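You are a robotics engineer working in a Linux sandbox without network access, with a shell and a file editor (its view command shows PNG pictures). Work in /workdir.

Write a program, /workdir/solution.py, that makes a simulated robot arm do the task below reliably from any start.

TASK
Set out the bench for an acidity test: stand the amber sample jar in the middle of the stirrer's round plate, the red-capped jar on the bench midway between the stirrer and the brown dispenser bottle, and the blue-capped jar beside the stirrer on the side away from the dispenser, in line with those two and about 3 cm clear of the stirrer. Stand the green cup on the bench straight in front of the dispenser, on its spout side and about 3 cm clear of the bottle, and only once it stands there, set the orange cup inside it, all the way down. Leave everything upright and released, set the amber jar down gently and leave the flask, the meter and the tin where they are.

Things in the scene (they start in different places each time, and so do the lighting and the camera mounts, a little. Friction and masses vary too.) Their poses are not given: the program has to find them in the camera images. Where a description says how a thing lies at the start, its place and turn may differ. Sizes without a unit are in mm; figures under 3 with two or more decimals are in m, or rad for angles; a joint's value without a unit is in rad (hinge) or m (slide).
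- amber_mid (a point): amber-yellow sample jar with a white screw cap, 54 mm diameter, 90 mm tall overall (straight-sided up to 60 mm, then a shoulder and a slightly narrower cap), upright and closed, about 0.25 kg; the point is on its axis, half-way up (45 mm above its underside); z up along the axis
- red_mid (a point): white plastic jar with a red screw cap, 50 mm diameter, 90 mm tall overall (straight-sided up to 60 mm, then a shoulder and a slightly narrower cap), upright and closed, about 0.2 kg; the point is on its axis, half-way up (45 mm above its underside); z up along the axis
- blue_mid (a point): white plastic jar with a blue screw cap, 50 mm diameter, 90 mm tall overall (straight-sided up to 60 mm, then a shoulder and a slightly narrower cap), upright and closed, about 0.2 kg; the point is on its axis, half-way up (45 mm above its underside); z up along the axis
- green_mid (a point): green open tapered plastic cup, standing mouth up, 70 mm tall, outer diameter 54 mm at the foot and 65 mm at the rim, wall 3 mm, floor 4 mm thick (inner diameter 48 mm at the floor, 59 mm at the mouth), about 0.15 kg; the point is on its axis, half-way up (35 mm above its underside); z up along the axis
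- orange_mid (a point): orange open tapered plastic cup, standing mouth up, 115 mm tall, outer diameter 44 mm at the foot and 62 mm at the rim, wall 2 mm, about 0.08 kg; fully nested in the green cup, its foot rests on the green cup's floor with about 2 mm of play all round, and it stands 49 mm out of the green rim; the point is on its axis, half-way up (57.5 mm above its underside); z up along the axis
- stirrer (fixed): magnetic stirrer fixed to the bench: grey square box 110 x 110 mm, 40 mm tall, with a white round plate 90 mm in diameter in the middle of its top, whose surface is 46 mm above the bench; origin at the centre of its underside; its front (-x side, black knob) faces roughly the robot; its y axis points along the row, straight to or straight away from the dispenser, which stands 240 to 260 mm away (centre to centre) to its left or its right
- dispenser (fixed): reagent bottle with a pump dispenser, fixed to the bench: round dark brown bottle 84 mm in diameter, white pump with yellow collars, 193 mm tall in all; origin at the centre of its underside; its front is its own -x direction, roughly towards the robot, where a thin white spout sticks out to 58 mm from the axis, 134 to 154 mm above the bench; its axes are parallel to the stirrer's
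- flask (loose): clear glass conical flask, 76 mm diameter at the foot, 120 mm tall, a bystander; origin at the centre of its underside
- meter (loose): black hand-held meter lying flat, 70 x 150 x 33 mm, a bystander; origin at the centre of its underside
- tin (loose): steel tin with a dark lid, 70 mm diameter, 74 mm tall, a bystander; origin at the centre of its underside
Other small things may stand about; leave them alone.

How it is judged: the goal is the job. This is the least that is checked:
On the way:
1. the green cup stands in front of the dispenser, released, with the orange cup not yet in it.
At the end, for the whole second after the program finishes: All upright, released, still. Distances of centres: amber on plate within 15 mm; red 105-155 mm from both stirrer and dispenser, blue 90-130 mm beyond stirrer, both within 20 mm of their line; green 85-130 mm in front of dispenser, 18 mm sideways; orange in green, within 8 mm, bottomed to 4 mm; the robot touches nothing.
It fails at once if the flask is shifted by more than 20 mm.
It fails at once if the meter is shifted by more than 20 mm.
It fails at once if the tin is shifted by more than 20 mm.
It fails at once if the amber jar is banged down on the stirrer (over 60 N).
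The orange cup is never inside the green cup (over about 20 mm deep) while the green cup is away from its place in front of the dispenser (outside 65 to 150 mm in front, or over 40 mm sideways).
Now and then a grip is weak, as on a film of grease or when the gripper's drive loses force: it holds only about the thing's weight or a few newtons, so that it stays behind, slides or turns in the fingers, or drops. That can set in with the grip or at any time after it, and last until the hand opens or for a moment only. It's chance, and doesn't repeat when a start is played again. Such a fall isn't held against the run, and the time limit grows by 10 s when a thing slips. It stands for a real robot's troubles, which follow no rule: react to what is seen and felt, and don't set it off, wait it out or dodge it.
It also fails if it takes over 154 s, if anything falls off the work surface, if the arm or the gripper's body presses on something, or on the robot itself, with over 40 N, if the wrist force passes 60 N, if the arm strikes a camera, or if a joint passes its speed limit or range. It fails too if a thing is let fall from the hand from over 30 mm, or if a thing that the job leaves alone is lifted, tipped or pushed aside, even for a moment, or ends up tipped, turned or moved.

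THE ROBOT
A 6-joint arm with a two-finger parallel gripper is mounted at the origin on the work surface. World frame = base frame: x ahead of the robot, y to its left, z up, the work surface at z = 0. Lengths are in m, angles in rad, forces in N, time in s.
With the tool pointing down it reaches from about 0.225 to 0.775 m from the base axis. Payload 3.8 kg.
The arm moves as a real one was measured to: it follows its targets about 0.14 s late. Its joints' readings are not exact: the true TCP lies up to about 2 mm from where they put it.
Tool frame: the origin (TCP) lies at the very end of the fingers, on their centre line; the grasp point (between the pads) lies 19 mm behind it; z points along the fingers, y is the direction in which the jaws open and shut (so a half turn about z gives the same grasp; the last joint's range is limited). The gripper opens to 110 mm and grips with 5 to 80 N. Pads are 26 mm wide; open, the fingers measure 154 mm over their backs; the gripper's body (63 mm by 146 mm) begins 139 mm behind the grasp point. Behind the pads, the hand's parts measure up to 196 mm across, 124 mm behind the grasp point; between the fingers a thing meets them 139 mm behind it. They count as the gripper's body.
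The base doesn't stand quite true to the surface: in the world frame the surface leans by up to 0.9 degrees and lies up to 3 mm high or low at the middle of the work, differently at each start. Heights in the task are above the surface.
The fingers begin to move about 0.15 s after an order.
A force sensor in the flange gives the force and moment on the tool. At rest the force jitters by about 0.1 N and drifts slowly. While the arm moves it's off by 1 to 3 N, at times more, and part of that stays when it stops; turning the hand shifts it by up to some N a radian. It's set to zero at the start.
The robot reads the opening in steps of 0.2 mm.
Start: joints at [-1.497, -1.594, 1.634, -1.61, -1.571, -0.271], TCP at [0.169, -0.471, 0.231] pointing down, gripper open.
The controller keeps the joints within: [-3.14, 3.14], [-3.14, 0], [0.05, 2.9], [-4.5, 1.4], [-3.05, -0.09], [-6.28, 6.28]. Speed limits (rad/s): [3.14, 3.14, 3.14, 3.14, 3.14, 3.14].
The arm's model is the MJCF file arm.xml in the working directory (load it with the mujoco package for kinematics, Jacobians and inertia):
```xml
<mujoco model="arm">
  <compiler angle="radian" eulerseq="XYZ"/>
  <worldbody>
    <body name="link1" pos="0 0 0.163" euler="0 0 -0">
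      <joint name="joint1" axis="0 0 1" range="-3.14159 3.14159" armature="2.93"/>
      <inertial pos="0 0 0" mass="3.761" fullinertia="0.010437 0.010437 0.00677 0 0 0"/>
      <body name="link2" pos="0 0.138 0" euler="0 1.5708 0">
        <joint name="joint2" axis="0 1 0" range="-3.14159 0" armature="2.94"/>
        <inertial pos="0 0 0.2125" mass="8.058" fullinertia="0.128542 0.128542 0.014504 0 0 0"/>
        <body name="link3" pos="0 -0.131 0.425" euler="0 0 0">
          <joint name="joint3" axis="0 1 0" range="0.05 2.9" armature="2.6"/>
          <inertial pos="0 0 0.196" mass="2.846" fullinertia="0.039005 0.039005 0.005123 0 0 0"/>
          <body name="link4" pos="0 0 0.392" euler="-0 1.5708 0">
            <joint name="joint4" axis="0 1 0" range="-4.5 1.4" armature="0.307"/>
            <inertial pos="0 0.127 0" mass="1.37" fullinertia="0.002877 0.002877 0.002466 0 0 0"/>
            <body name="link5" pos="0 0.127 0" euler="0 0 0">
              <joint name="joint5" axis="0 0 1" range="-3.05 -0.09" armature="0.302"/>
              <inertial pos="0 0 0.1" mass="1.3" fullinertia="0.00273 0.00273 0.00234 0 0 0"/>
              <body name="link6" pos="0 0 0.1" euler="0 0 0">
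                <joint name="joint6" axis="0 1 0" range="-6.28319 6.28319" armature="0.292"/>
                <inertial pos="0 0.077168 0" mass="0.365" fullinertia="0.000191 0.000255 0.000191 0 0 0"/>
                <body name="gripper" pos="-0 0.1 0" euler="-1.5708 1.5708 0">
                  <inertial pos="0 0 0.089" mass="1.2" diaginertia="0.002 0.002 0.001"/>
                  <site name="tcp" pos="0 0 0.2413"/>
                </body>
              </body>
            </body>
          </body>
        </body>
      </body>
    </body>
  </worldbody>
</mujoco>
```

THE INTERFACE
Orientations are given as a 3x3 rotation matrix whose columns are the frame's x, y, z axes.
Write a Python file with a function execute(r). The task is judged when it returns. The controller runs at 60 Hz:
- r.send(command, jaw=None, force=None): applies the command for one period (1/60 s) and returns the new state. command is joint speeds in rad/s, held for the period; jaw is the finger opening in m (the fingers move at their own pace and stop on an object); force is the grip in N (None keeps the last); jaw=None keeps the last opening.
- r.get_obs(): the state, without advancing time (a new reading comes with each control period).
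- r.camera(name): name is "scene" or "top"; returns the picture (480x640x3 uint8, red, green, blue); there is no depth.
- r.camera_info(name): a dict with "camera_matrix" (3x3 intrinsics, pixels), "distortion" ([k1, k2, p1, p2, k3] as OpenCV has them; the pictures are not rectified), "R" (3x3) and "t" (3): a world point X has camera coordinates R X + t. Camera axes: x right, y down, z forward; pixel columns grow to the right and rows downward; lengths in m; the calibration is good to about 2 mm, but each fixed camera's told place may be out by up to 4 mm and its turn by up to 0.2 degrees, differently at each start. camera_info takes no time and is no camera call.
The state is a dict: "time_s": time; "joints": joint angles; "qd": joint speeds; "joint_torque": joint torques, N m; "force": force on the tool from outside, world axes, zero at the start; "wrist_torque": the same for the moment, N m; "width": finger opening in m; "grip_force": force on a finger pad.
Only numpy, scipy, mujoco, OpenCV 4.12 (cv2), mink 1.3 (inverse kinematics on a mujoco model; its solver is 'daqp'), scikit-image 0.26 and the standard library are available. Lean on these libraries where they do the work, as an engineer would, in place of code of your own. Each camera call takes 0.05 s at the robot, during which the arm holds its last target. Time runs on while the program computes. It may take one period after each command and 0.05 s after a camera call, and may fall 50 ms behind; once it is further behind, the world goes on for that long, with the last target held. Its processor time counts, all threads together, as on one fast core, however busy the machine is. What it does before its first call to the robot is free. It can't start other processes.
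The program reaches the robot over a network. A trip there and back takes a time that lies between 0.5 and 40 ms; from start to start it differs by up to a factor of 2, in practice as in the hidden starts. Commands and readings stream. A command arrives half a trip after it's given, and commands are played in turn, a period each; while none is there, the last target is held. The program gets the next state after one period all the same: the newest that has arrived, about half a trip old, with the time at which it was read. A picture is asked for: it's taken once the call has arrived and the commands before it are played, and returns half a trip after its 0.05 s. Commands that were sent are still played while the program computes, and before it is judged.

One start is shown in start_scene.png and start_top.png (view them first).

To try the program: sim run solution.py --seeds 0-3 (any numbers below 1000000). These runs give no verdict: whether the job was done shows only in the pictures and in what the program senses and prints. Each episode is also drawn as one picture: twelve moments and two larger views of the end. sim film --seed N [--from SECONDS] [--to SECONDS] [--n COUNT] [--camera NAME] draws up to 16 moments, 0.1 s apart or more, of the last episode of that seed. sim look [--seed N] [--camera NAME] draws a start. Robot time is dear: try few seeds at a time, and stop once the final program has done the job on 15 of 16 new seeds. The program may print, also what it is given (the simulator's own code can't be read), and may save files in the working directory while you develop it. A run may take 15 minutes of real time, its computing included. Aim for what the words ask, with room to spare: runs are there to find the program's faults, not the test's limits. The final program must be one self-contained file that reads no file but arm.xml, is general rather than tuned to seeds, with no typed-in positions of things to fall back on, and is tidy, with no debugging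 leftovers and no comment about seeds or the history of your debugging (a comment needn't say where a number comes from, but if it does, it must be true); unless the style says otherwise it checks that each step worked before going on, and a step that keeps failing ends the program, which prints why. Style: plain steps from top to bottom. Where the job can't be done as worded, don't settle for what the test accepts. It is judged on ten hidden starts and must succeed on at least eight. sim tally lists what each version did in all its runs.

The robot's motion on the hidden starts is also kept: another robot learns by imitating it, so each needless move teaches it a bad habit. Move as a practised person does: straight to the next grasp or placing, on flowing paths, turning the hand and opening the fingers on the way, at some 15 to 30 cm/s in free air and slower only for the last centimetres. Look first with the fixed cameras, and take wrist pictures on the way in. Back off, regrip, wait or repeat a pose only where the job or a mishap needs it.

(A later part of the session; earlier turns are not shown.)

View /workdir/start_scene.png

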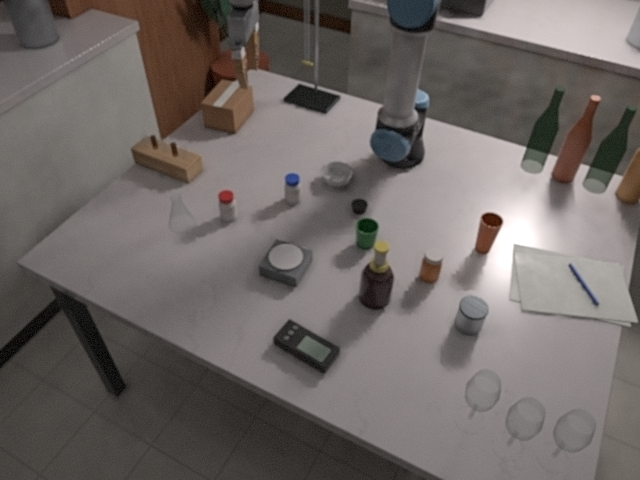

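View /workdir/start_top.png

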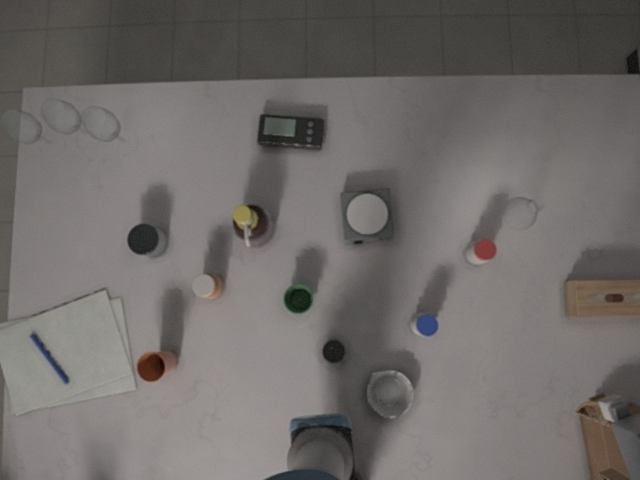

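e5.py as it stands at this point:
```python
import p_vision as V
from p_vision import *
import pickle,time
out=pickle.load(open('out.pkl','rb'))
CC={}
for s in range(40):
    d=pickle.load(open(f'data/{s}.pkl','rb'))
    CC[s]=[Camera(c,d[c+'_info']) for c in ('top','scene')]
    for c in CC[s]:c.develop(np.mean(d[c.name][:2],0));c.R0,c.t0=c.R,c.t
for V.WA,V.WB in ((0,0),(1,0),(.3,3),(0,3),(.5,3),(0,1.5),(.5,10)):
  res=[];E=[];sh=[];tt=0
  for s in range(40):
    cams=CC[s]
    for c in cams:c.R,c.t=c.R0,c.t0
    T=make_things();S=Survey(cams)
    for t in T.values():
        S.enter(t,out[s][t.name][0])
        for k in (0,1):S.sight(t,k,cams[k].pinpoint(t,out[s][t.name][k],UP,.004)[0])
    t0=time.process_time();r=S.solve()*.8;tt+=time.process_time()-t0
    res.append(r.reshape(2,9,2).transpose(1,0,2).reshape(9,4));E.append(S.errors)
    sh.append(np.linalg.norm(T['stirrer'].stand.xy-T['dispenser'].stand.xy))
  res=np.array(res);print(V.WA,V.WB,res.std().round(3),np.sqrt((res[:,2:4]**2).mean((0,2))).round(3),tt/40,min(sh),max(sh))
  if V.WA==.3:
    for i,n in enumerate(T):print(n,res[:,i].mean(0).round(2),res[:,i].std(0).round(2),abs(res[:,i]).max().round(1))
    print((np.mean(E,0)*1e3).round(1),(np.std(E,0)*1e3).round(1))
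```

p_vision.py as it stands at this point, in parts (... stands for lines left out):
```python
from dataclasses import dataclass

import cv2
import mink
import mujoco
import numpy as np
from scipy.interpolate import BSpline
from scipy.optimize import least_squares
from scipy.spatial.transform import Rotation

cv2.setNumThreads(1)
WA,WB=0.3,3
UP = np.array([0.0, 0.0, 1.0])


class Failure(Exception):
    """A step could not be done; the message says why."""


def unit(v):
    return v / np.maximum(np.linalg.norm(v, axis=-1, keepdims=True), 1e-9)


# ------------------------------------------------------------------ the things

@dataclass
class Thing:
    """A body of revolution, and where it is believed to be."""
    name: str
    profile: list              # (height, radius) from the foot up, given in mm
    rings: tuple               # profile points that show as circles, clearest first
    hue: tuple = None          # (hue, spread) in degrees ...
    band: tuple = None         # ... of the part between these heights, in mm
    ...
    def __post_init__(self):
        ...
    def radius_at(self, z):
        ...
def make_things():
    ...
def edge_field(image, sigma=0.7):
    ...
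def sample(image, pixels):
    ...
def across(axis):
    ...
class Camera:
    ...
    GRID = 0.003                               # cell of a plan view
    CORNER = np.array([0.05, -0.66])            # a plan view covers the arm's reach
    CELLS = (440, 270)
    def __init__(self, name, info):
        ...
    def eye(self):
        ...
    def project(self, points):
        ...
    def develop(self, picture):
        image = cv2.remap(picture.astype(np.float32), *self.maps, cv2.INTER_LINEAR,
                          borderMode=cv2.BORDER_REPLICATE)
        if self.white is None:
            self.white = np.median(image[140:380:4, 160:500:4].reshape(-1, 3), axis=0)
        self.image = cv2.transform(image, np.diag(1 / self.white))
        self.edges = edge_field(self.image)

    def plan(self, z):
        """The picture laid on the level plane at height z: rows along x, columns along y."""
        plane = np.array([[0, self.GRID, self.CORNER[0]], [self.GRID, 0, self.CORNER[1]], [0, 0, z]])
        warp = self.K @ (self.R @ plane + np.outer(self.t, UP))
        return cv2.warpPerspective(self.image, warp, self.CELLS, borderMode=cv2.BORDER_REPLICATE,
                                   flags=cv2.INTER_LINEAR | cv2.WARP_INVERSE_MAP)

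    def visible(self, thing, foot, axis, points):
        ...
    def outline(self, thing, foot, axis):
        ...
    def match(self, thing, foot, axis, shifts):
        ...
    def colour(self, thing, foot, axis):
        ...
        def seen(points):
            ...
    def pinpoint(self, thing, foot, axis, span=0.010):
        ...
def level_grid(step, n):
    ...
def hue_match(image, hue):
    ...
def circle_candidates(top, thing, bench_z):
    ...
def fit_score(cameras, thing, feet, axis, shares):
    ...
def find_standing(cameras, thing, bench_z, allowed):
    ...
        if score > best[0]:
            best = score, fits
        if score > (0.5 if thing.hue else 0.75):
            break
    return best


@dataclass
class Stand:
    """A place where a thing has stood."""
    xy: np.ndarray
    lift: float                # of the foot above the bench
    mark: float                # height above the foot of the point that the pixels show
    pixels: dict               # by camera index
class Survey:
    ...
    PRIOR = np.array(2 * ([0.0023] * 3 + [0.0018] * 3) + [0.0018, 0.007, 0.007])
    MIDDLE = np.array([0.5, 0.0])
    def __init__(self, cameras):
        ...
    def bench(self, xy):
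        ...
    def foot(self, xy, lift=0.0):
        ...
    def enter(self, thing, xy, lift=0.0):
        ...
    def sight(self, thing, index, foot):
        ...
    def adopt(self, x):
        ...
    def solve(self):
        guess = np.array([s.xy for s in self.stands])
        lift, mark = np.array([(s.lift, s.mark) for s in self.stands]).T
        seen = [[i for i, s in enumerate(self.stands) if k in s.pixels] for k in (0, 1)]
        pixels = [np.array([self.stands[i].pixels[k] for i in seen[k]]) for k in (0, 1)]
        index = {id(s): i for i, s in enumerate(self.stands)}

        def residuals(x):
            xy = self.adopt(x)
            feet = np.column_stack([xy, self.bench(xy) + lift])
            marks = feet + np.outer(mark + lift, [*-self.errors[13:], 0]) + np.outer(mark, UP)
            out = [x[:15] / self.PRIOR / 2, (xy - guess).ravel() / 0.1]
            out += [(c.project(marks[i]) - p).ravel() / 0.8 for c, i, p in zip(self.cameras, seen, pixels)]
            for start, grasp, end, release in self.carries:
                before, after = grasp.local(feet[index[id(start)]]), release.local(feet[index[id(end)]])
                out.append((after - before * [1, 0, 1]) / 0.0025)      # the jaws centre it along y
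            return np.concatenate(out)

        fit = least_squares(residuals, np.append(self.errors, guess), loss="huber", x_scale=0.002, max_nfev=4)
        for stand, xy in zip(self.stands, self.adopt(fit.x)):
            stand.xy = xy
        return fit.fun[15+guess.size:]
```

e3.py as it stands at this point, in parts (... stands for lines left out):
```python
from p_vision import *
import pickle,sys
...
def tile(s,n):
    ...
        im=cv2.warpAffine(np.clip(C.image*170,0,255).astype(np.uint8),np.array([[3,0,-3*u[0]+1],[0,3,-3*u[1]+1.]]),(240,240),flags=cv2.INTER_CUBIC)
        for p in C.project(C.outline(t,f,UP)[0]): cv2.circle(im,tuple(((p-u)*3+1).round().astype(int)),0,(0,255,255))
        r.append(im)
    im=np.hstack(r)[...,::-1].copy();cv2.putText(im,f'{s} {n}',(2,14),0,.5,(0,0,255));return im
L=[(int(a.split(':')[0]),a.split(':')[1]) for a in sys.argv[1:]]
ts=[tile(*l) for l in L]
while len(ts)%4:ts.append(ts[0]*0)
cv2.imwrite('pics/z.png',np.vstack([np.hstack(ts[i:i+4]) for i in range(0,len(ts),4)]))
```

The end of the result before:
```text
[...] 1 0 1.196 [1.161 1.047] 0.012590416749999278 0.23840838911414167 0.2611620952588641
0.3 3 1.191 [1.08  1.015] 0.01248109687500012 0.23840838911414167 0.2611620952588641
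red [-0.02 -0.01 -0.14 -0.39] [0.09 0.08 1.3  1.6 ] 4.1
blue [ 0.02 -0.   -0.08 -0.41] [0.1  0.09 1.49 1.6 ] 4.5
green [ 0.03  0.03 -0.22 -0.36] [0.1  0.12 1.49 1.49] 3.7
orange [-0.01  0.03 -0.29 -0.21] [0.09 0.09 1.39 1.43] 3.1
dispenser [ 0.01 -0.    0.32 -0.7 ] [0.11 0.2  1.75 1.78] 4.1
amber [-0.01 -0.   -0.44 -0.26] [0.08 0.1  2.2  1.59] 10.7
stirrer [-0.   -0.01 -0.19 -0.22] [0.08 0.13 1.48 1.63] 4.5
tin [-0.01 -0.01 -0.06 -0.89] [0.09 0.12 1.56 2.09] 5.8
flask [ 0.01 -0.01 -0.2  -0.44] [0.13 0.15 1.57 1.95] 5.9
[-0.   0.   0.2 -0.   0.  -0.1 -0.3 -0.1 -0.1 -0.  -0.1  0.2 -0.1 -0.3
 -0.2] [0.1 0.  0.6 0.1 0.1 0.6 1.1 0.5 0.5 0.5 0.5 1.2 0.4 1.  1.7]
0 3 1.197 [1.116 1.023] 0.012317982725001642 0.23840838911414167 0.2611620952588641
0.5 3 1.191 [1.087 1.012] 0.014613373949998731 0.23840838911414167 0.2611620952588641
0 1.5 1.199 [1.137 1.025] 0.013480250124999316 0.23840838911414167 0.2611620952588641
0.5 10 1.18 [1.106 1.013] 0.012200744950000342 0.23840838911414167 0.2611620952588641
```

```bash
cd /workdir; python - <<'E'
s=open('p_vision.py').read()
a='''        fit = least_squares(residuals, np.append(self.errors, guess), loss="huber", x_scale=0.002, max_nfev=4)
'''
assert a in s
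s=s.replace(a,'''        fit = least_squares(residuals, np.append(self.errors, guess), max_nfev=3)
        fit = least_squares(residuals, fit.x, loss="soft_l1", max_nfev=5)
''')
open('p_vision.py','w').write(s)
E
OMP_NUM_THREADS=1 python e5.py
```

```text
0 0 0.299 [0.316 0.221] 0.0881703833250004 0.23946821659744696 0.260107111387608
1 0 0.286 [0.242 0.183] 0.07503992132500166 0.2394159215416162 0.2600044850087765
0.3 3 0.278 [0.211 0.143] 0.058511852100000185 0.23926457856803804 0.2599982996330481
red [-0.02 -0.02 -0.01 -0.07] [0.11 0.09 0.14 0.17] 0.6
blue [-0.   -0.01  0.   -0.02] [0.12 0.08 0.16 0.15] 0.4
green [-0.02  0.05 -0.06  0.1 ] [0.16 0.13 0.22 0.27] 1.0
orange [-0.03  0.06 -0.08  0.06] [0.11 0.07 0.16 0.16] 0.5
dispenser [ 0.12 -0.14  0.25 -0.13] [0.25 0.22 0.41 0.4 ] 1.3
amber [-0.04  0.03 -0.21  0.04] [0.17 0.22 1.12 0.26] 7.0
stirrer [ 0.02  0.14 -0.05  0.22] [0.1  0.11 0.11 0.2 ] 0.6
tin [-0.06 -0.07 -0.03 -0.18] [0.12 0.13 0.15 0.21] 0.6
flask [ 0.02 -0.07  0.06 -0.07] [0.12 0.14 0.12 0.23] 0.6
[ 0.4  0.1  0.6 -0.2  0.2 -0.3 -0.5 -0.1  0.  -0.2  0.2 -0.  -0.3 -1.8
 -0.3] [0.9 0.9 1.1 0.7 0.6 0.6 0.9 0.9 1.  1.  0.9 0.6 0.6 5.  7.5]
0 3 0.283 [0.24  0.166] 0.06789730972500081 0.23935211281251595 0.2600250726360083
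0.5 3 0.276 [0.199 0.137] 0.0595784397249993 0.23928062679708953 0.2599783837777737
0 1.5 0.289 [0.264 0.192] 0.06458494590000044 0.23939721535708053 0.2600610159498396
0.5 10 0.279 [0.219 0.136] 0.06564586524999996 0.23928062679708953 0.2599560914488362
```

```bash
cd /workdir; python - <<'E'
s=open('p_vision.py').read()
def rep(a,b):
    global s
    assert a in s,a
    s=s.replace(a,b)
rep("WA,WB=0.3,3\n","");rep("WA + WB *","0.5 + 3 *");rep("\n        return fit.fun[15+guess.size:]","")
rep("ravel() / 0.8 for","ravel() / 0.6 for")
rep("from dataclasses import dataclass\n","from dataclasses import dataclass\nfrom itertools import permutations, product\n")
rep("from scipy.interpolate import BSpline\n","from scipy.interpolate import BPoly\n")
rep('''# ------------------------------------------------------------------ the things
''','''def flat_distance(a, b):
    return np.linalg.norm((a - b)[..., :2], axis=-1)


@dataclass
class Pose:
    """A tool pose, or a stack of them."""
    p: np.ndarray
    R: np.ndarray

    def local(self, point):
        return (point - self.p) @ self.R

    def place(self, points):
        return points @ np.swapaxes(self.R, -1, -2) + self.p[..., None, :]

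    def raised(self, dz):
        return Pose(self.p + dz * UP, self.R)


# ------------------------------------------------------------------ the things
''')
open('p_vision.py','w').write(s)
E
cat > p_motion.py <<'E'


def find_clutter(top, things, bench_z):
    """Plan-view map of the distance to sharp edges that belong to none of the known things."""
    grey = cv2.GaussianBlur(top.image.mean(axis=2), (0, 0), 1.0)
    edges = (top.edges[..., 0] + top.edges[..., 2] > (0.09 * grey) ** 2).astype(np.uint8)
    for thing in things:
        body = thing.foot + ring_cloud(thing, thing.axis, 0.024 if thing.name in FIXED else 0.006, 16)
        if thing.name == "stirrer":
            body = np.vstack([body + [0.015, 0.015, 0] * np.array(k) - 0.02 * UP for k in product((-1, 1), (-1, 1), (0,))])
        cv2.fillConvexPoly(edges, cv2.convexHull(top.project(body).round().astype(np.int32)), 0)
    plan = top.plan(bench_z + 0.02, edges * 255)
    return cv2.distanceTransform((plan < 100).astype(np.uint8), cv2.DIST_L2, 5) * top.GRID


# -------------------------------------------------------------------- planning

FIXED = ("stirrer", "dispenser")
CLUTTER_HEIGHT = 0.045         # assumed for the small things that are only seen from above
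MARGIN = 0.022                 # room kept from other things in free air
WRIST = 0.3413                 # from the TCP back to the middle of the wrist
SPEED, ACCELERATION, TURN_RATE = 0.28, 0.8, 1.4
TOUCH_SPEED = 0.018


def ring_cloud(thing, axis, grow=0.0, n=8):
    """Points round the thing's surface, relative to its foot."""
    u, v = across(axis)
    a = np.linspace(0, 2 * np.pi, n, endpoint=False)[:, None]
    return np.vstack([z * axis + (r + grow) * (np.cos(a) * u + np.sin(a) * v) for z, r in zip(thing.z, thing.r)])


def hand_cloud(opening):
    """Points on the corners and edges of fingers, carriages, body and wrist, in the tool frame."""
    inner = opening / 2
    slices = [(z, 0.014, (inner, inner + 0.022)) for z in (0, 0.025, 0.05, 0.08, 0.11)]
    slices += [(0.135, 0.02, (inner + 0.02, inner + 0.043))]
    slices += [(z, 0.032, (0.012, 0.042, 0.073)) for z in (0.157, 0.23)]
    slices += [(0.30, 0.05, (0.05,)), (WRIST + 0.06, 0.05, (0.05,))]
    return np.array([(i * x, j * y, -z) for z, x, ys in slices for y in ys for i in (-1, 1) for j in (-1, 1)])


def pointing_down(yaw):
    c, s = np.cos(yaw), np.sin(yaw)
    return np.array([[c, s, 0], [s, -c, 0], [0, 0, -1]])


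def within_reach(pose):
    wrist = pose.p - WRIST * pose.R[..., 2]
    radius = np.linalg.norm(wrist[..., :2], axis=-1)
    return (radius > 0.24) & (np.hypot(radius, wrist[..., 2] - 0.10) < 0.87)


class Obstacles:
    """Upright cylinders (x, y, radius, top) and the clutter map."""

    def __init__(self, cylinders, clutter, bench):
        self.cylinders, self.clutter, self.bench = np.array(cylinders, np.float32), clutter, bench

    def room(self, points):
        """Least clearance of each cloud in an (n, m, 3) array."""
        x, y, z = np.moveaxis(points.astype(np.float32), -1, 0)
        cx, cy, radius, top = self.cylinders.T[..., None, None]
        room = np.maximum(np.sqrt((x - cx) ** 2 + (y - cy) ** 2) - radius, z - top).min(axis=0)
        cells = (points[..., 1::-1] - Camera.CORNER[::-1]) / Camera.GRID
        beside = sample(self.clutter, np.clip(cells, 0, np.array(Camera.CELLS) - 1))
        height = z - self.bench(points)
        room = np.minimum(room, np.maximum(beside, height - CLUTTER_HEIGHT + 0.01))
        return np.minimum(room, height + 0.02).min(axis=-1)


def plan_path(start, rise, goal, fall, cloud, obstacles):
    """The shortest clear one of a family of arcs that leave upwards and arrive downwards."""
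    a, b = start.p + rise * UP, goal.p + fall * UP
    span = flat_distance(a, b)
    side = np.cross(UP, unit((b - a) * [1, 1, 0]))
    lifts = (0.035, 0.06, 0.09, 0.13, 0.18, 0.24)
    controls = []
    for up, down, bow in product(lifts, lifts, (0, -0.06, 0.06, -0.12, 0.12, -0.2, 0.2)):
        c, d = a + up * UP, b + down * UP
        if abs(bow) <= 0.6 * span:
            controls.append([a, c, c + (d - c) / 4 + bow * side, d + (c - d) / 4 + bow * side, d, b])
    controls = np.swapaxes(controls, 0, 1)[:, None]
    u = np.linspace(0, 1, 41)
    arcs = np.swapaxes(BPoly(controls, [0, 1])(u), 0, 1)
    cost = np.linalg.norm(np.diff(arcs, axis=1), axis=-1).sum(axis=1) + 0.5 * arcs[..., 2].max(axis=1)
    turn = Rotation.from_matrix(goal.R @ start.R.T).as_rotvec()

    def turned(u):
        return Rotation.from_rotvec(np.outer(3 * u ** 2 - 2 * u ** 3, turn)).as_matrix() @ start.R

    R = turned(u)
    points = Pose(np.zeros((len(u), 3)), R).place(cloud)
    at_ends = obstacles.room(points[[0, -1]] + np.array([a, b])[:, None]) - 0.002
    best = -np.inf, None
    for i in np.argsort(cost):
        arc = arcs[i]
        need = np.minimum(MARGIN, np.minimum(at_ends[0] + 0.1 * flat_distance(arc, a),
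                                             at_ends[1] + 0.1 * flat_distance(arc, b)))
        spare = (obstacles.room(points + arc[:, None]) - need).min()
        if spare > best[0] and within_reach(Pose(arc, R))[4:-4].all():
            best = spare, i
        if best[0] >= 0:
            break
    if best[0] < -0.008:
        raise Failure("no clear path for the hand")
    u = np.linspace(0, 1, 201)
    parts = [straight(start, a), Pose(BPoly(controls[:, :, best[1]], [0, 1])(u), turned(u)),
             straight(Pose(b, goal.R), goal.p)]
    return join(parts)


def straight(start, end):
    n = int(np.linalg.norm(end - start.p) / 0.001) + 2
    return Pose(np.linspace(start.p, end, n), np.tile(start.R, (n, 1, 1)))


def join(parts):
    p, R = np.vstack([q.p for q in parts]), np.vstack([q.R for q in parts])
    keep = np.append(True, np.linalg.norm(np.diff(p, axis=0), axis=1) > 1e-7)
    return Pose(p[keep], R[keep])


def schedule(path, slow_start=(0.0, SPEED), slow_end=(0.0, SPEED)):
    """Poses at the control rate. The slow stretches are given as (length, speed)."""
    ds = np.linalg.norm(np.diff(path.p, axis=0), axis=1)
    s = np.append(0, np.cumsum(ds))
    turns = Rotation.from_matrix(path.R)
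    twist = np.append((turns[1:] * turns[:-1].inv()).magnitude() / ds, 0)
    bend = np.linalg.norm(np.gradient(unit(np.gradient(path.p, s, axis=0)), s, axis=0), axis=1)
    v = np.minimum(SPEED, np.minimum(TURN_RATE / (twist + 1e-6), np.sqrt(1.5 * ACCELERATION / (bend + 1e-6))))
    v = np.where(s < slow_start[0], np.minimum(v, slow_start[1]), v)
    v = np.where(s > s[-1] - slow_end[0], np.minimum(v, slow_end[1]), v)
    v[[0, -1]] = 0
    gain = 2 * ACCELERATION * s
    v = np.sqrt(np.maximum(np.minimum(np.minimum.accumulate(v ** 2 - gain) + gain,
                                      np.minimum.accumulate((v ** 2 + gain)[::-1])[::-1] - gain), 0))
    t = np.append(0, np.cumsum(2 * ds / np.maximum(v[1:] + v[:-1], 0.002)))
    ticks = np.interp(np.arange(-6, t[-1] / DT + 7) * DT, t, s)
    ticks = np.clip(np.convolve(ticks, np.ones(6) / 6, "valid"), 0, s[-1])
    return Pose(np.column_stack([np.interp(ticks, s, x) for x in path.p.T]), Slerp(s, turns)(ticks).as_matrix())


# --------------------------------------------------------------------- the arm

DT = 1 / 60
GRIP_FORCE = 18.0


class Arm:
    """Streams tool poses as joint speeds and keeps the latest readings."""

    def __init__(self, robot, model):
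        self.robot, self.state = robot, robot.get_obs()
        self.aim, self.actual = mink.Configuration(model), mink.Configuration(model)
        self.aim.update(np.array(self.state["joints"]))
        self.task = mink.FrameTask("tcp", "site", position_cost=1.0, orientation_cost=0.3)
        self.limits = [mink.ConfigurationLimit(model, min_distance_from_limits=0.03),
                       mink.VelocityLimit(model, {f"joint{i}": 2.2 for i in range(1, 7)})]
        self.jaw = self.state["width"]

    @staticmethod
    def tool(configuration):
        frame = configuration.get_transform_frame_to_world("tcp", "site")
        return Pose(frame.translation().copy(), frame.rotation().as_matrix())

    @property
    def target(self):
        return self.tool(self.aim)

    @property
    def pose(self):
        self.actual.update(np.array(self.state["joints"]))
        return self.tool(self.actual)

    @property
    def width(self):
        return self.state["width"]

    def send(self, speeds=np.zeros(6)):
        self.aim.integrate_inplace(speeds, DT)
        self.state = self.robot.send(speeds, jaw=self.jaw, force=GRIP_FORCE)

    def step(self, p, R):
        self.task.set_target(mink.SE3.from_rotation_and_translation(mink.SO3.from_matrix(R), p))
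        self.send(mink.solve_ik(self.aim, [self.task], DT, "daqp", damping=1e-6, limits=self.limits))

    def follow(self, poses, watch=lambda i: None):
        """Run through the poses; stops early with whatever the watch returns."""
        for i, (p, R) in enumerate(zip(poses.p, poses.R)):
            self.step(p, R)
            if event := watch(i):
                return event

    def wait(self, done, limit):
        for _ in range(round(limit / DT)):
            self.send()
            if done():
                return True
        return False

    def arrived(self):
        return np.abs(self.state["joints"] - self.aim.q).max() < 0.002
E
cat > p_task.py <<'E'


# --------------------------------------------------------------------- the job

JOBS = ("amber", "red", "blue", "green", "orange")
PLATE, CUP_FLOOR = 0.046, 0.004


class Job:
    def __init__(self, robot):
        self.things = make_things()
        model = mujoco.MjModel.from_xml_path("arm.xml")
        self.robot, self.arm = robot, Arm(robot, model)
        self.cameras = [Camera(name, robot.camera_info(name)) for name in ("top", "scene")]
        self.survey = Survey(self.cameras)
        self.clutter = None
        self.home = self.arm.target.R
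        self.rise = 0.0                # how far the empty hand must rise to be clear of what it let go
        self.unconfirmed = []

    def take_pictures(self, count=1):
        for camera in self.cameras:
            camera.develop(np.mean([self.robot.camera(camera.name) for _ in range(count)], axis=0))

    def adjust(self):
        self.survey.solve()
        for thing in self.things.values():
            if thing.stand:
                thing.foot = self.survey.foot(thing.stand.xy, thing.stand.lift)

    def could_stand(self, thing, foot):
        if thing.name == "stirrer" and abs(flat_distance(foot, self.things["dispenser"].foot) - 0.25) > 0.025:
            return False
        return 0.2 < np.hypot(*foot[:2]) < 0.85 and all(
            flat_distance(foot, t.foot) > thing.radius + t.radius - 0.012
            for t in self.things.values() if t is not thing and t.foot is not None)

    def find_all(self):
        self.take_pictures(2)
        for thing in self.things.values():
            score, fits = find_standing(self.cameras, thing, 0.0, lambda f: self.could_stand(thing, f))
            if score < 0.25:
                raise Failure(f"cannot find the {thing.name}")
            self.survey.enter(thing, fits[0][0])
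            for index, (foot, share) in enumerate(fits):
                if share > 0.4 or index == 0:
                    self.survey.sight(thing, index, foot)
        self.adjust()
        self.clutter = find_clutter(self.cameras[0], self.things.values(), self.survey.errors[12])

    def row(self):
        along = unit((self.things["dispenser"].foot - self.things["stirrer"].foot) * [1, 1, 0])
        front = np.cross(UP, along)
        return along, -np.sign(front[0]) * front

    def goal(self, name):
        """Where the thing belongs: a place on the bench and a height above it."""
        stirrer, dispenser = (self.things[n].foot for n in FIXED)
        along, front = self.row()
        return {"amber": (stirrer, PLATE),
                "red": ((stirrer + dispenser) / 2, 0.0),
                "blue": (stirrer - (0.055 + 0.030 + 0.025) * along, 0.0),
                "green": (dispenser + (0.042 + 0.030 + 0.032) * front, 0.0),
                "orange": (self.things["green"].foot, CUP_FLOOR)}[name]

    def obstacles(self, without=None):
        along, front = self.row()
        cylinders = []
        for t in self.things.values():
            if t is without:
                continue
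            if t.name == "stirrer":
                parts = [(0, 0.058, PLATE)] + [(0.037 * (i * along + j * front), 0.024, 0.04) for i in (-1, 1) for j in (-1, 1)]
            elif t.name == "dispenser":
                parts = [(0, 0.042, 0.12), (0, 0.024, t.height), (0.025 * front, 0.015, 0.156), (0.047 * front, 0.013, 0.156)]
            else:
                parts = [(0, t.radius, t.height)]
            cylinders += [(*(t.foot + shift)[:2], radius, t.foot[2] + top) for shift, radius, top in parts]
        return Obstacles(cylinders, self.clutter, self.survey.bench)

    def order(self, names):
        best = np.inf, None
        goals = {n: self.goal("green" if n == "orange" else n)[0] for n in names}
        for order in permutations(names):
            if "green" in names and order.index("orange") < order.index("green"):
                continue
            here, cost = self.arm.target.p, 0.0
            for i, name in enumerate(order):
                thing = self.things[name]
                cost += flat_distance(here, thing.foot)
                here = goals[name]
                for other in order[i + 1:]:
                    gap = flat_distance(here, self.things[other].foot) - thing.radius - self.things[other].radius
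                    cost += 100 * (gap < 0.015) + 10 * max(0.05 - gap, 0)
            if cost < best[0]:
                best = cost, order
        return best[1]

    def opening(self, thing):
        return 2 * thing.radius + 0.030

    def choose_yaw(self, p, R, cloud, obstacles):
        turns = np.radians(np.arange(-100, 101, 10))
        Rs = Rotation.from_rotvec(np.outer(turns, UP)).as_matrix() @ R
        room = obstacles.room(Pose(np.tile(p, (len(Rs), 1)), Rs).place(cloud))
        wound = Rotation.from_matrix(R @ self.home.T).as_rotvec()[2] + turns
        cost = 0.2 * np.abs(turns) + 0.03 * wound ** 2 + 100 * np.maximum(0.028 - room, 0)
        i = np.argmin(cost)
        print("  yaw", np.degrees(turns[i]).round(), "room", room[i].round(3))
        return Pose(p, Rs[i])

    def confirm(self):
        self.take_pictures()
        for thing in list(self.unconfirmed):
            for index, camera in enumerate(self.cameras):
                foot, share = camera.pinpoint(thing, thing.foot, UP)
                colour = camera.colour(thing, foot, UP)
                print("  look", thing.name, camera.name, ((foot - thing.foot) * 1e3).round(1), round(share, 2), round(colour, 2))
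                if share > 0.5 and colour > 0.4:
                    self.survey.sight(thing, index, foot)
            if thing.stand.pixels:
                self.unconfirmed.remove(thing)
        self.adjust()

    def move(self, thing):
        arm = self.arm
        opening = self.opening(thing)
        hand = hand_cloud(opening)
        grasp = self.choose_yaw(thing.foot + thing.tips * UP, arm.target.R, hand, self.obstacles(thing))
        path = plan_path(arm.target, self.rise, grasp, thing.height - thing.tips - 0.01, hand, self.obstacles())
        poses = schedule(path, slow_end=(0.03, 0.12))

        def open_on_the_way(i):
            if np.linalg.norm(poses.p[i] - poses.p[0]) > self.rise + 0.02:
                arm.jaw = opening
        arm.follow(poses, open_on_the_way)
        arm.jaw = 0.0
        arm.wait(arm.arrived, 0.2)
        if self.unconfirmed:
            self.confirm()
        xy, lift = self.goal(thing.name)
        foot = self.survey.foot(xy, lift)
        held = grasp.local(thing.foot) * [1, 0, 1]
        release = self.choose_yaw(foot, grasp.R, hand - held, self.obstacles(thing))
        release.p = foot - release.R @ held
        cloud = np.vstack([hand_cloud(2 * thing.radius), held + ring_cloud(thing, -UP)])
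        fall = 0.085 if thing.name == "orange" else 0.028
        path = plan_path(arm.target, 0.025, release.raised(-0.012), fall + 0.012, cloud, self.obstacles(thing))
        poses = schedule(path, slow_end=(0.018, TOUCH_SPEED))
        arm.wait(lambda: arm.state["grip_force"] > 0.7 * GRIP_FORCE, 1.0)
        grasp, width = arm.pose, arm.width
        print(thing.name, "t", arm.state["time_s"], "width", width)
        forces = []

        def watch(i):
            forces.append(arm.state["force"][2])
            if arm.width < width - 0.004:
                return "slip"
            if len(forces) > 40 and flat_distance(poses.p[i], release.p) < 0.003:
                if forces[-1] - np.median(forces[-30:-5]) > 5:
                    return "touch"
        event = arm.follow(poses, watch)
        touch = arm.pose
        print("  ", event, "t", arm.state["time_s"], "dz", round((touch.p - release.p)[2] * 1e3, 1), arm.state["force"].round(1))
        if event != "touch":
            arm.wait(lambda: False, 1)
            raise Failure(event)
        arm.jaw = opening
        for _ in range(4):
            arm.step(arm.target.p + (touch.p - arm.target.p) * 0.5, release.R)
        arm.wait(lambda: arm.width > width + 0.008, 1.0)
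        start = thing.stand
        self.survey.enter(thing, touch.p + touch.R @ held, lift)
        self.survey.carries.append((start, grasp, thing.stand, touch))
        self.unconfirmed.append(thing)
        self.rise = thing.height - thing.tips - 0.005


def execute(r):
    job = Job(r)
    try:
        job.find_all()
        todo = list(JOBS)
        for name in job.order(todo):
            job.move(job.things[name])
        job.arm.follow(schedule(straight(job.arm.target, job.arm.target.p + [0, 0, 0.12])))
        job.confirm()
        print(job.survey.errors.round(4))
    except Failure as why:
        print("Stopped:", why)
E
cat > p_log.py <<'E'


_execute = execute
def execute(r):
    import pickle
    log, pics = [], []
    class Spy:
        def __getattr__(self, n): return getattr(r, n)
        def send(self, v, jaw=None, force=None):
            s = r.send(v, jaw=jaw, force=force); log.append((np.array(v), jaw, s)); return s
        def camera(self, n):
            p = r.camera(n); pics.append((n, len(log), p)); return p
    try:
        _execute(Spy())
    finally:
        info = {c: r.camera_info(c) for c in ("top", "scene")}
        n = '%08d' % (abs(info['top']['t'][1]) * 1e8)
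        print('ID', n)
        pickle.dump((log, pics, info), open('logs/t%s.pkl' % n, 'wb'))
E
python - <<'E'
s=open('p_vision.py').read()
s=s.replace("import Rotation","import Rotation, Slerp").replace("def plan(self, z):","def plan(self, z, image=None):").replace("cv2.warpPerspective(self.image, warp, self.CELLS, borderMode=cv2.BORDER_REPLICATE,\n                                   flags","cv2.warpPerspective(self.image if image is None else image, warp, self.CELLS,\n                                   borderMode=cv2.BORDER_REPLICATE,\n                                   flags").replace("@dataclass\nclass Thing","@dataclass(eq=False)\nclass Thing")
open('p_vision.py','w').write(s)
E
mkdir -p logs; cat > build.sh <<'E'
cat p_vision.py p_motion.py p_task.py > solution.py; cat solution.py p_log.py > dev.py
E
cat > run.sh <<'E'
sh build.sh; sim run dev.py --seeds $1 > last.log; cat last.log >> all.log
python - <<'P'
import re,os
t=open('last.log').read()
for s,n in re.findall(r'seed (\d+):.*?ID (\d+)',t,re.S):
    if os.path.exists(f'logs/t{n}.pkl'): os.rename(f'logs/t{n}.pkl',f'logs/{int(s)}.pkl')
P
cat last.log
E
sh build.sh; cat > e6.py <<'E'
from solution import *
import pickle
class F:
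    def __init__(s,n): s.d=pickle.load(open(f'data/{n}.pkl','rb'));s.i=0
    def camera(s,n): s.i+=1;return s.d[n][s.i%3]
    def camera_info(s,n): return s.d[n+'_info']
    def get_obs(s): return dict(joints=np.array([-1.497, -1.594, 1.634, -1.61, -1.571, -0.271]),width=.11)
ts=[]
for n in (0,3,5,9,13,17):
    j=Job(F(n));j.find_all();print(j.order(JOBS))
    im=np.clip(j.cameras[0].plan(.02)*150,0,255).astype(np.uint8);im[j.clutter==0]=(255,0,0);ts.append(im[::-1,::-1,::-1])
cv2.imwrite('pics/z.png',cv2.resize(np.vstack([np.hstack(ts[:3]),np.hstack(ts[3:])]),None,fx=1.4,fy=1.4))
E
python e6.py
```

View /workdir/pics/z.png

```text
('red', 'green', 'orange', 'blue', 'amber')
('red', 'green', 'blue', 'orange', 'amber')
('green', 'red', 'blue', 'orange', 'amber')
('red', 'blue', 'green', 'orange', 'amber')
('red', 'green', 'amber', 'blue', 'orange')
('green', 'orange', 'blue', 'amber', 'red')
```

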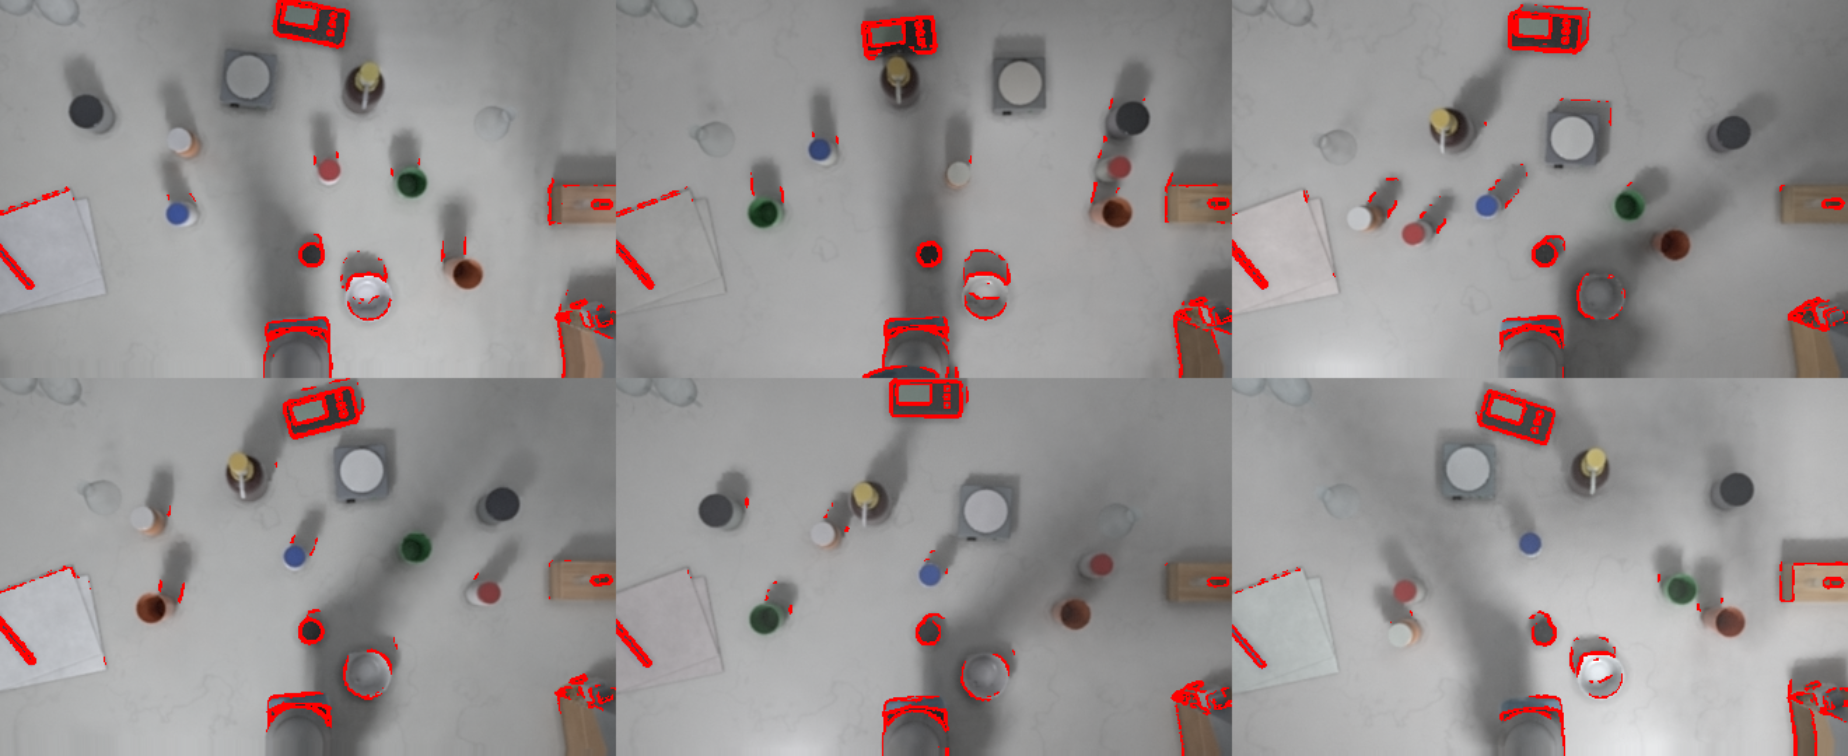

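```bash
cd /workdir; python - <<'E'
s=open('p_motion.py').read()
s=s.replace('''    plan = top.plan(bench_z + 0.02, edges * 255)
''','''    _, labels, stats, _ = cv2.connectedComponentsWithStats(edges)
    edges[stats[labels, cv2.CC_STAT_AREA] < 70] = 0        # specks from the edges of shadows
    plan = top.plan(bench_z + 0.02, edges * 255)
''')
open('p_motion.py','w').write(s)
E
sh run.sh 0-1; ls pics
```

```text
seed 0: ran (29.75 s, 0.34 s of it while the program computed)
  peaks (forces smoothed over 0.04 s; joint_speed as a share of its limit): {'wrist_N': 18.08, 'joint_speed': 0.31}
  printed:
      yaw 0.0 room 0.05
      yaw -10.0 room 0.031
    red t 3.8083 width 0.047712
       touch t 5.7083 dz 0.2 [-0.8 -0.5  9.2]
      yaw 0.0 room 0.046
      look red top [ 1.6 -1.6  0. ] 0.88 0.98
      look red scene [ 1.6 -1.6  0. ] 0.8 0.93
      yaw 50.0 room 0.027
    green t 8.875 width 0.061983
       touch t 10.725 dz -0.1 [-8.8 -1.5  8.9]
      yaw 0.0 room 0.087
      look green top [ 0.4 -0.8  0. ] 0.92 0.73
      look green scene [1.2 0.  0. ] 0.84 0.7
      yaw 0.0 room 0.016
    orange t 13.8583 width 0.059214
       touch t 16.6583 dz 0.0 [-9.1  0.3 10.8]
      yaw 0.0 room 0.049
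      look orange top [ 2.4 -1.6  0. ] 0.87 0.72
      look orange scene [2. 0. 0.] 0.82 0.65
      yaw -60.0 room 0.03
    blue t 19.925 width 0.047712
       touch t 22.475 dz 0.9 [ 2.4 -1.7  6. ]
      yaw 0.0 room 0.05
      look blue top [ 0.8 -2.   0. ] 0.88 0.99
      look blue scene [ 0.4 -0.8  0. ] 0.73 0.92
      yaw 0.0 room 0.03
    amber t 25.0333 width 0.051759
       touch t 26.9667 dz 0.4 [-0.3 -1.2  7.6]
      look amber top [-4.  -1.6  0. ] 0.29 0.0
      look amber scene [ 0.  -0.4  0. ] 0.53 0.57
    [-0.0022 -0.0005  0.0008  0.0018 -0.0002  0.0006  0.0012 -0.0001 -0.0019
      0.0027  0.0018 -0.0003  0.0006 -0.0016  0.0089]
    ID 58492121
seed 1: ran (28.55 s, 0.48 s of it while the program computed)
  peaks (forces smoothed over 0.04 s; joint_speed as a share of its limit): {'wrist_N': 15.97, 'joint_speed': 0.28}
  printed:
      yaw 0.0 room 0.049
      yaw 0.0 room 0.03
    amber t 2.9583 width 0.051759
       touch t 5.8583 dz 1.4 [-0.9  0.8  6.3]
      yaw 0.0 room 0.04
      look amber top [ 2.4 -2.8  0. ] 0.8 0.86
      look amber scene [ 2.8 -2.   0. ] 0.68 0.98
      yaw 10.0 room 0.028
    red t 8.5917 width 0.047286
       touch t 10.5417 dz -0.4 [-0.9  1.2  6. ]
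      yaw 30.0 room 0.029
      look red top [1.6 0.  0. ] 0.78 0.86
      look red scene [3.2 0.4 0. ] 0.72 0.9
      yaw -50.0 room 0.033
    blue t 13.1417 width 0.047286
       touch t 15.8083 dz 0.8 [-1.6  1.3  5.5]
      yaw 0.0 room 0.045
      look blue top [0.4 1.2 0. ] 0.89 0.99
      look blue scene [0.8 1.6 0. ] 0.68 0.98
      yaw 60.0 room 0.028
    green t 18.4333 width 0.060279
       touch t 21.3167 dz -1.0 [1.9 3.9 6.5]
      yaw 0.0 room 0.063
      look green top [2.4 0.4 0. ] 0.86 0.74
      look green scene [ 2.8 -1.2  0. ] 0.53 0.18
      yaw 0.0 room 0.015
    orange t 23.65 width 0.057084
       touch t 25.8667 dz -3.6 [2.9 6.9 6.9]
      look orange top [-11.6 -11.6   0. ] 0.02 0.0
      look orange scene [2.4 0.  0. ] 0.62 0.54
    [ 0.0014 -0.003   0.0005 -0.0013 -0.0013  0.0007 -0.0017  0.0007  0.0011
     -0.0009  0.0001  0.0002 -0.001  -0.0118  0.0004]
    ID 58392793
seed 0 drawn, picture: /workdir/pics/film_44_0.png
seed 1 drawn, picture: /workdir/pics/film_44_1.png
2 run
film_44_0.png
film_44_1.png
look_1.png
look_2.png
m_scene0.png
m_scene1.png
m_top0.png
m_top1.png
z.png
z2.png
```

View /workdir/pics/film_44_0.png

```bash
cd /workdir; python -c "import matplotlib; print(matplotlib.__version__)"; cat > plot.py <<'E'
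import pickle,sys,numpy as np,mujoco,cv2
m=mujoco.MjModel.from_xml_path('arm.xml');d=mujoco.MjData(m)
def fk(q): d.qpos[:]=q;mujoco.mj_kinematics(m,d);return d.site_xpos[0].copy()
def load(s):
    log,pics,info=pickle.load(open(f'logs/{s}.pkl','rb'))
    g=lambda k:np.array([l[2][k] for l in log])
    qa=log[0][2]['joints']+np.cumsum([l[0] for l in log],0)/60
    return dict(t=g('time_s'),p=np.array([fk(q) for q in g('joints')]),pa=np.array([fk(q) for q in qa]),f=g('force'),m=g('wrist_torque'),w=g('width'),g=g('grip_force'))
def panel(t,ys,name,W=1900,H=220):
    im=np.full((H,W,3),255,np.uint8);lo=min(y.min() for y in ys);hi=max(y.max() for y in ys)+1e-9
    X=lambda t_:((t_-t[0])/(t[-1]-t[0])*(W-60)+55)
    for k in np.arange(np.ceil(t[0]),t[-1]):cv2.line(im,(int(X(k)),0),(int(X(k)),H),(225,)*3);cv2.putText(im,'%d'%k,(int(X(k)),H-3),0,.35,0)
    for v in np.linspace(lo,hi,5):
        y=int(H-15-(v-lo)/(hi-lo)*(H-30));cv2.line(im,(55,y),(W,y),(225,)*3);cv2.putText(im,'%.3g'%v,(0,y),0,.4,0)
    for y,c in zip(ys,((0,0,220),(0,160,0),(220,0,0),(0,0,0))):
        cv2.polylines(im,[np.c_[X(t),H-15-(y-lo)/(hi-lo)*(H-30)].astype(np.int32)],False,c)
    cv2.putText(im,name,(70,14),0,.5,0);return im
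if __name__=='__main__':
    L=load(sys.argv[1]);k=np.ones(len(L['t']),bool)
    if len(sys.argv)>2:k=(L['t']>float(sys.argv[2]))&(L['t']<float(sys.argv[3]))
    L={n:v[k] for n,v in L.items()};t=L['t']
    sp=np.linalg.norm(np.gradient(L['p'],axis=0),axis=1)*60
    cv2.imwrite('pics/z.png',np.vstack([panel(t,[L['p'][:,2],L['pa'][:,2]],'z'),panel(t,[np.minimum(sp,.5)],'speed'),panel(t,list(L['f'].T),'force',H=400),panel(t,list(L['m'].T),'moment'),panel(t,[L['w']],'width'),panel(t,[L['g']],'grip')]))
E
python plot.py 0
```

View /workdir/pics/z.png

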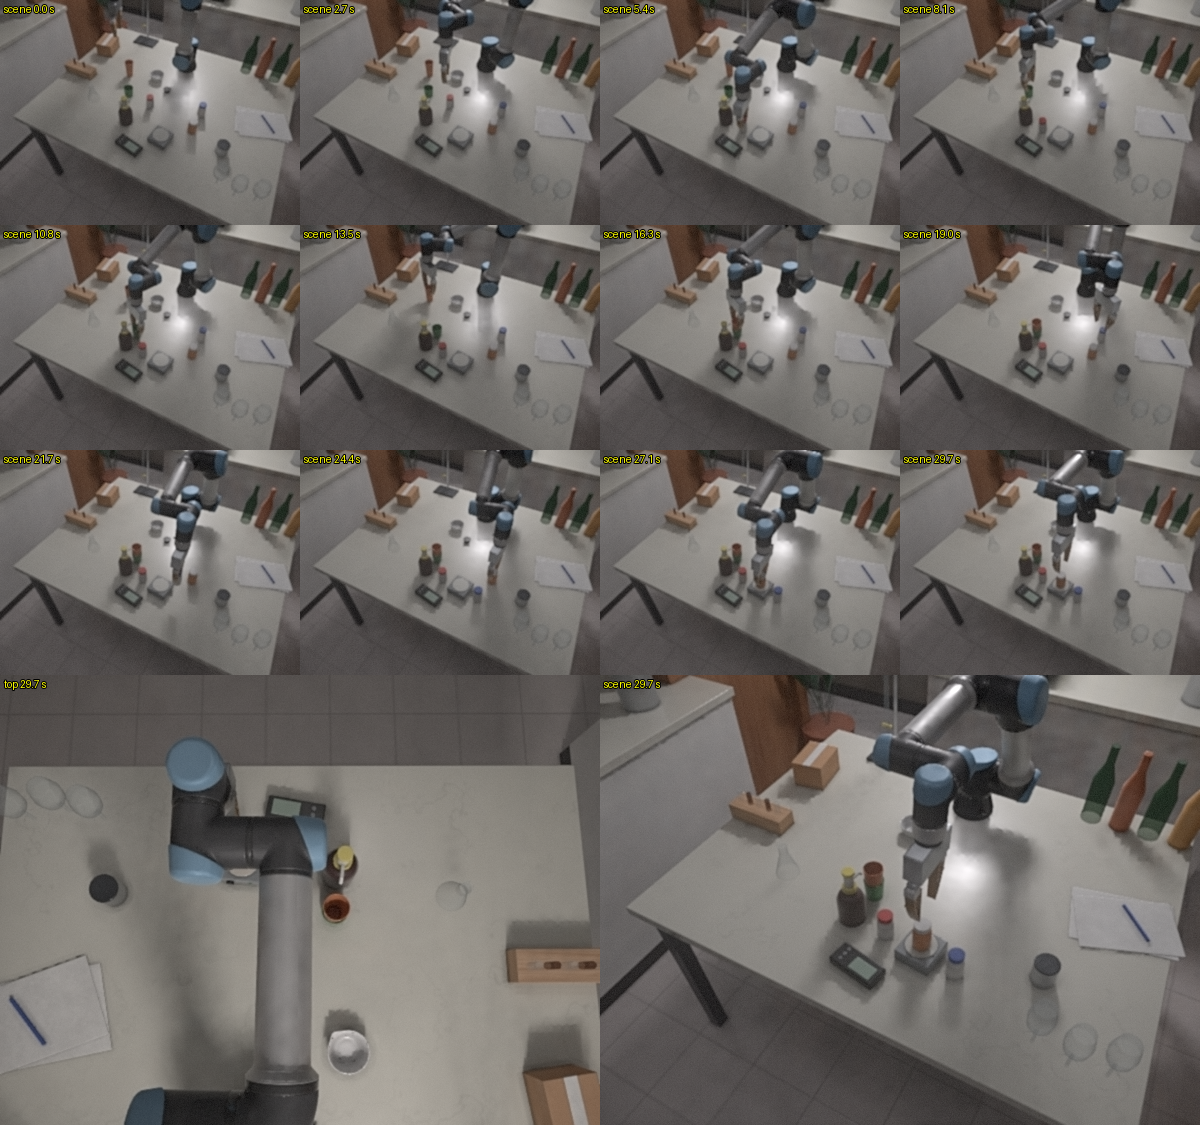

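```text
Traceback (most recent call last):
  File "<string>", line 1, in <module>
    import matplotlib; print(matplotlib.__version__)
    ^^^^^^^^^^^^^^^^^
ModuleNotFoundError: No module named 'matplotlib'
```

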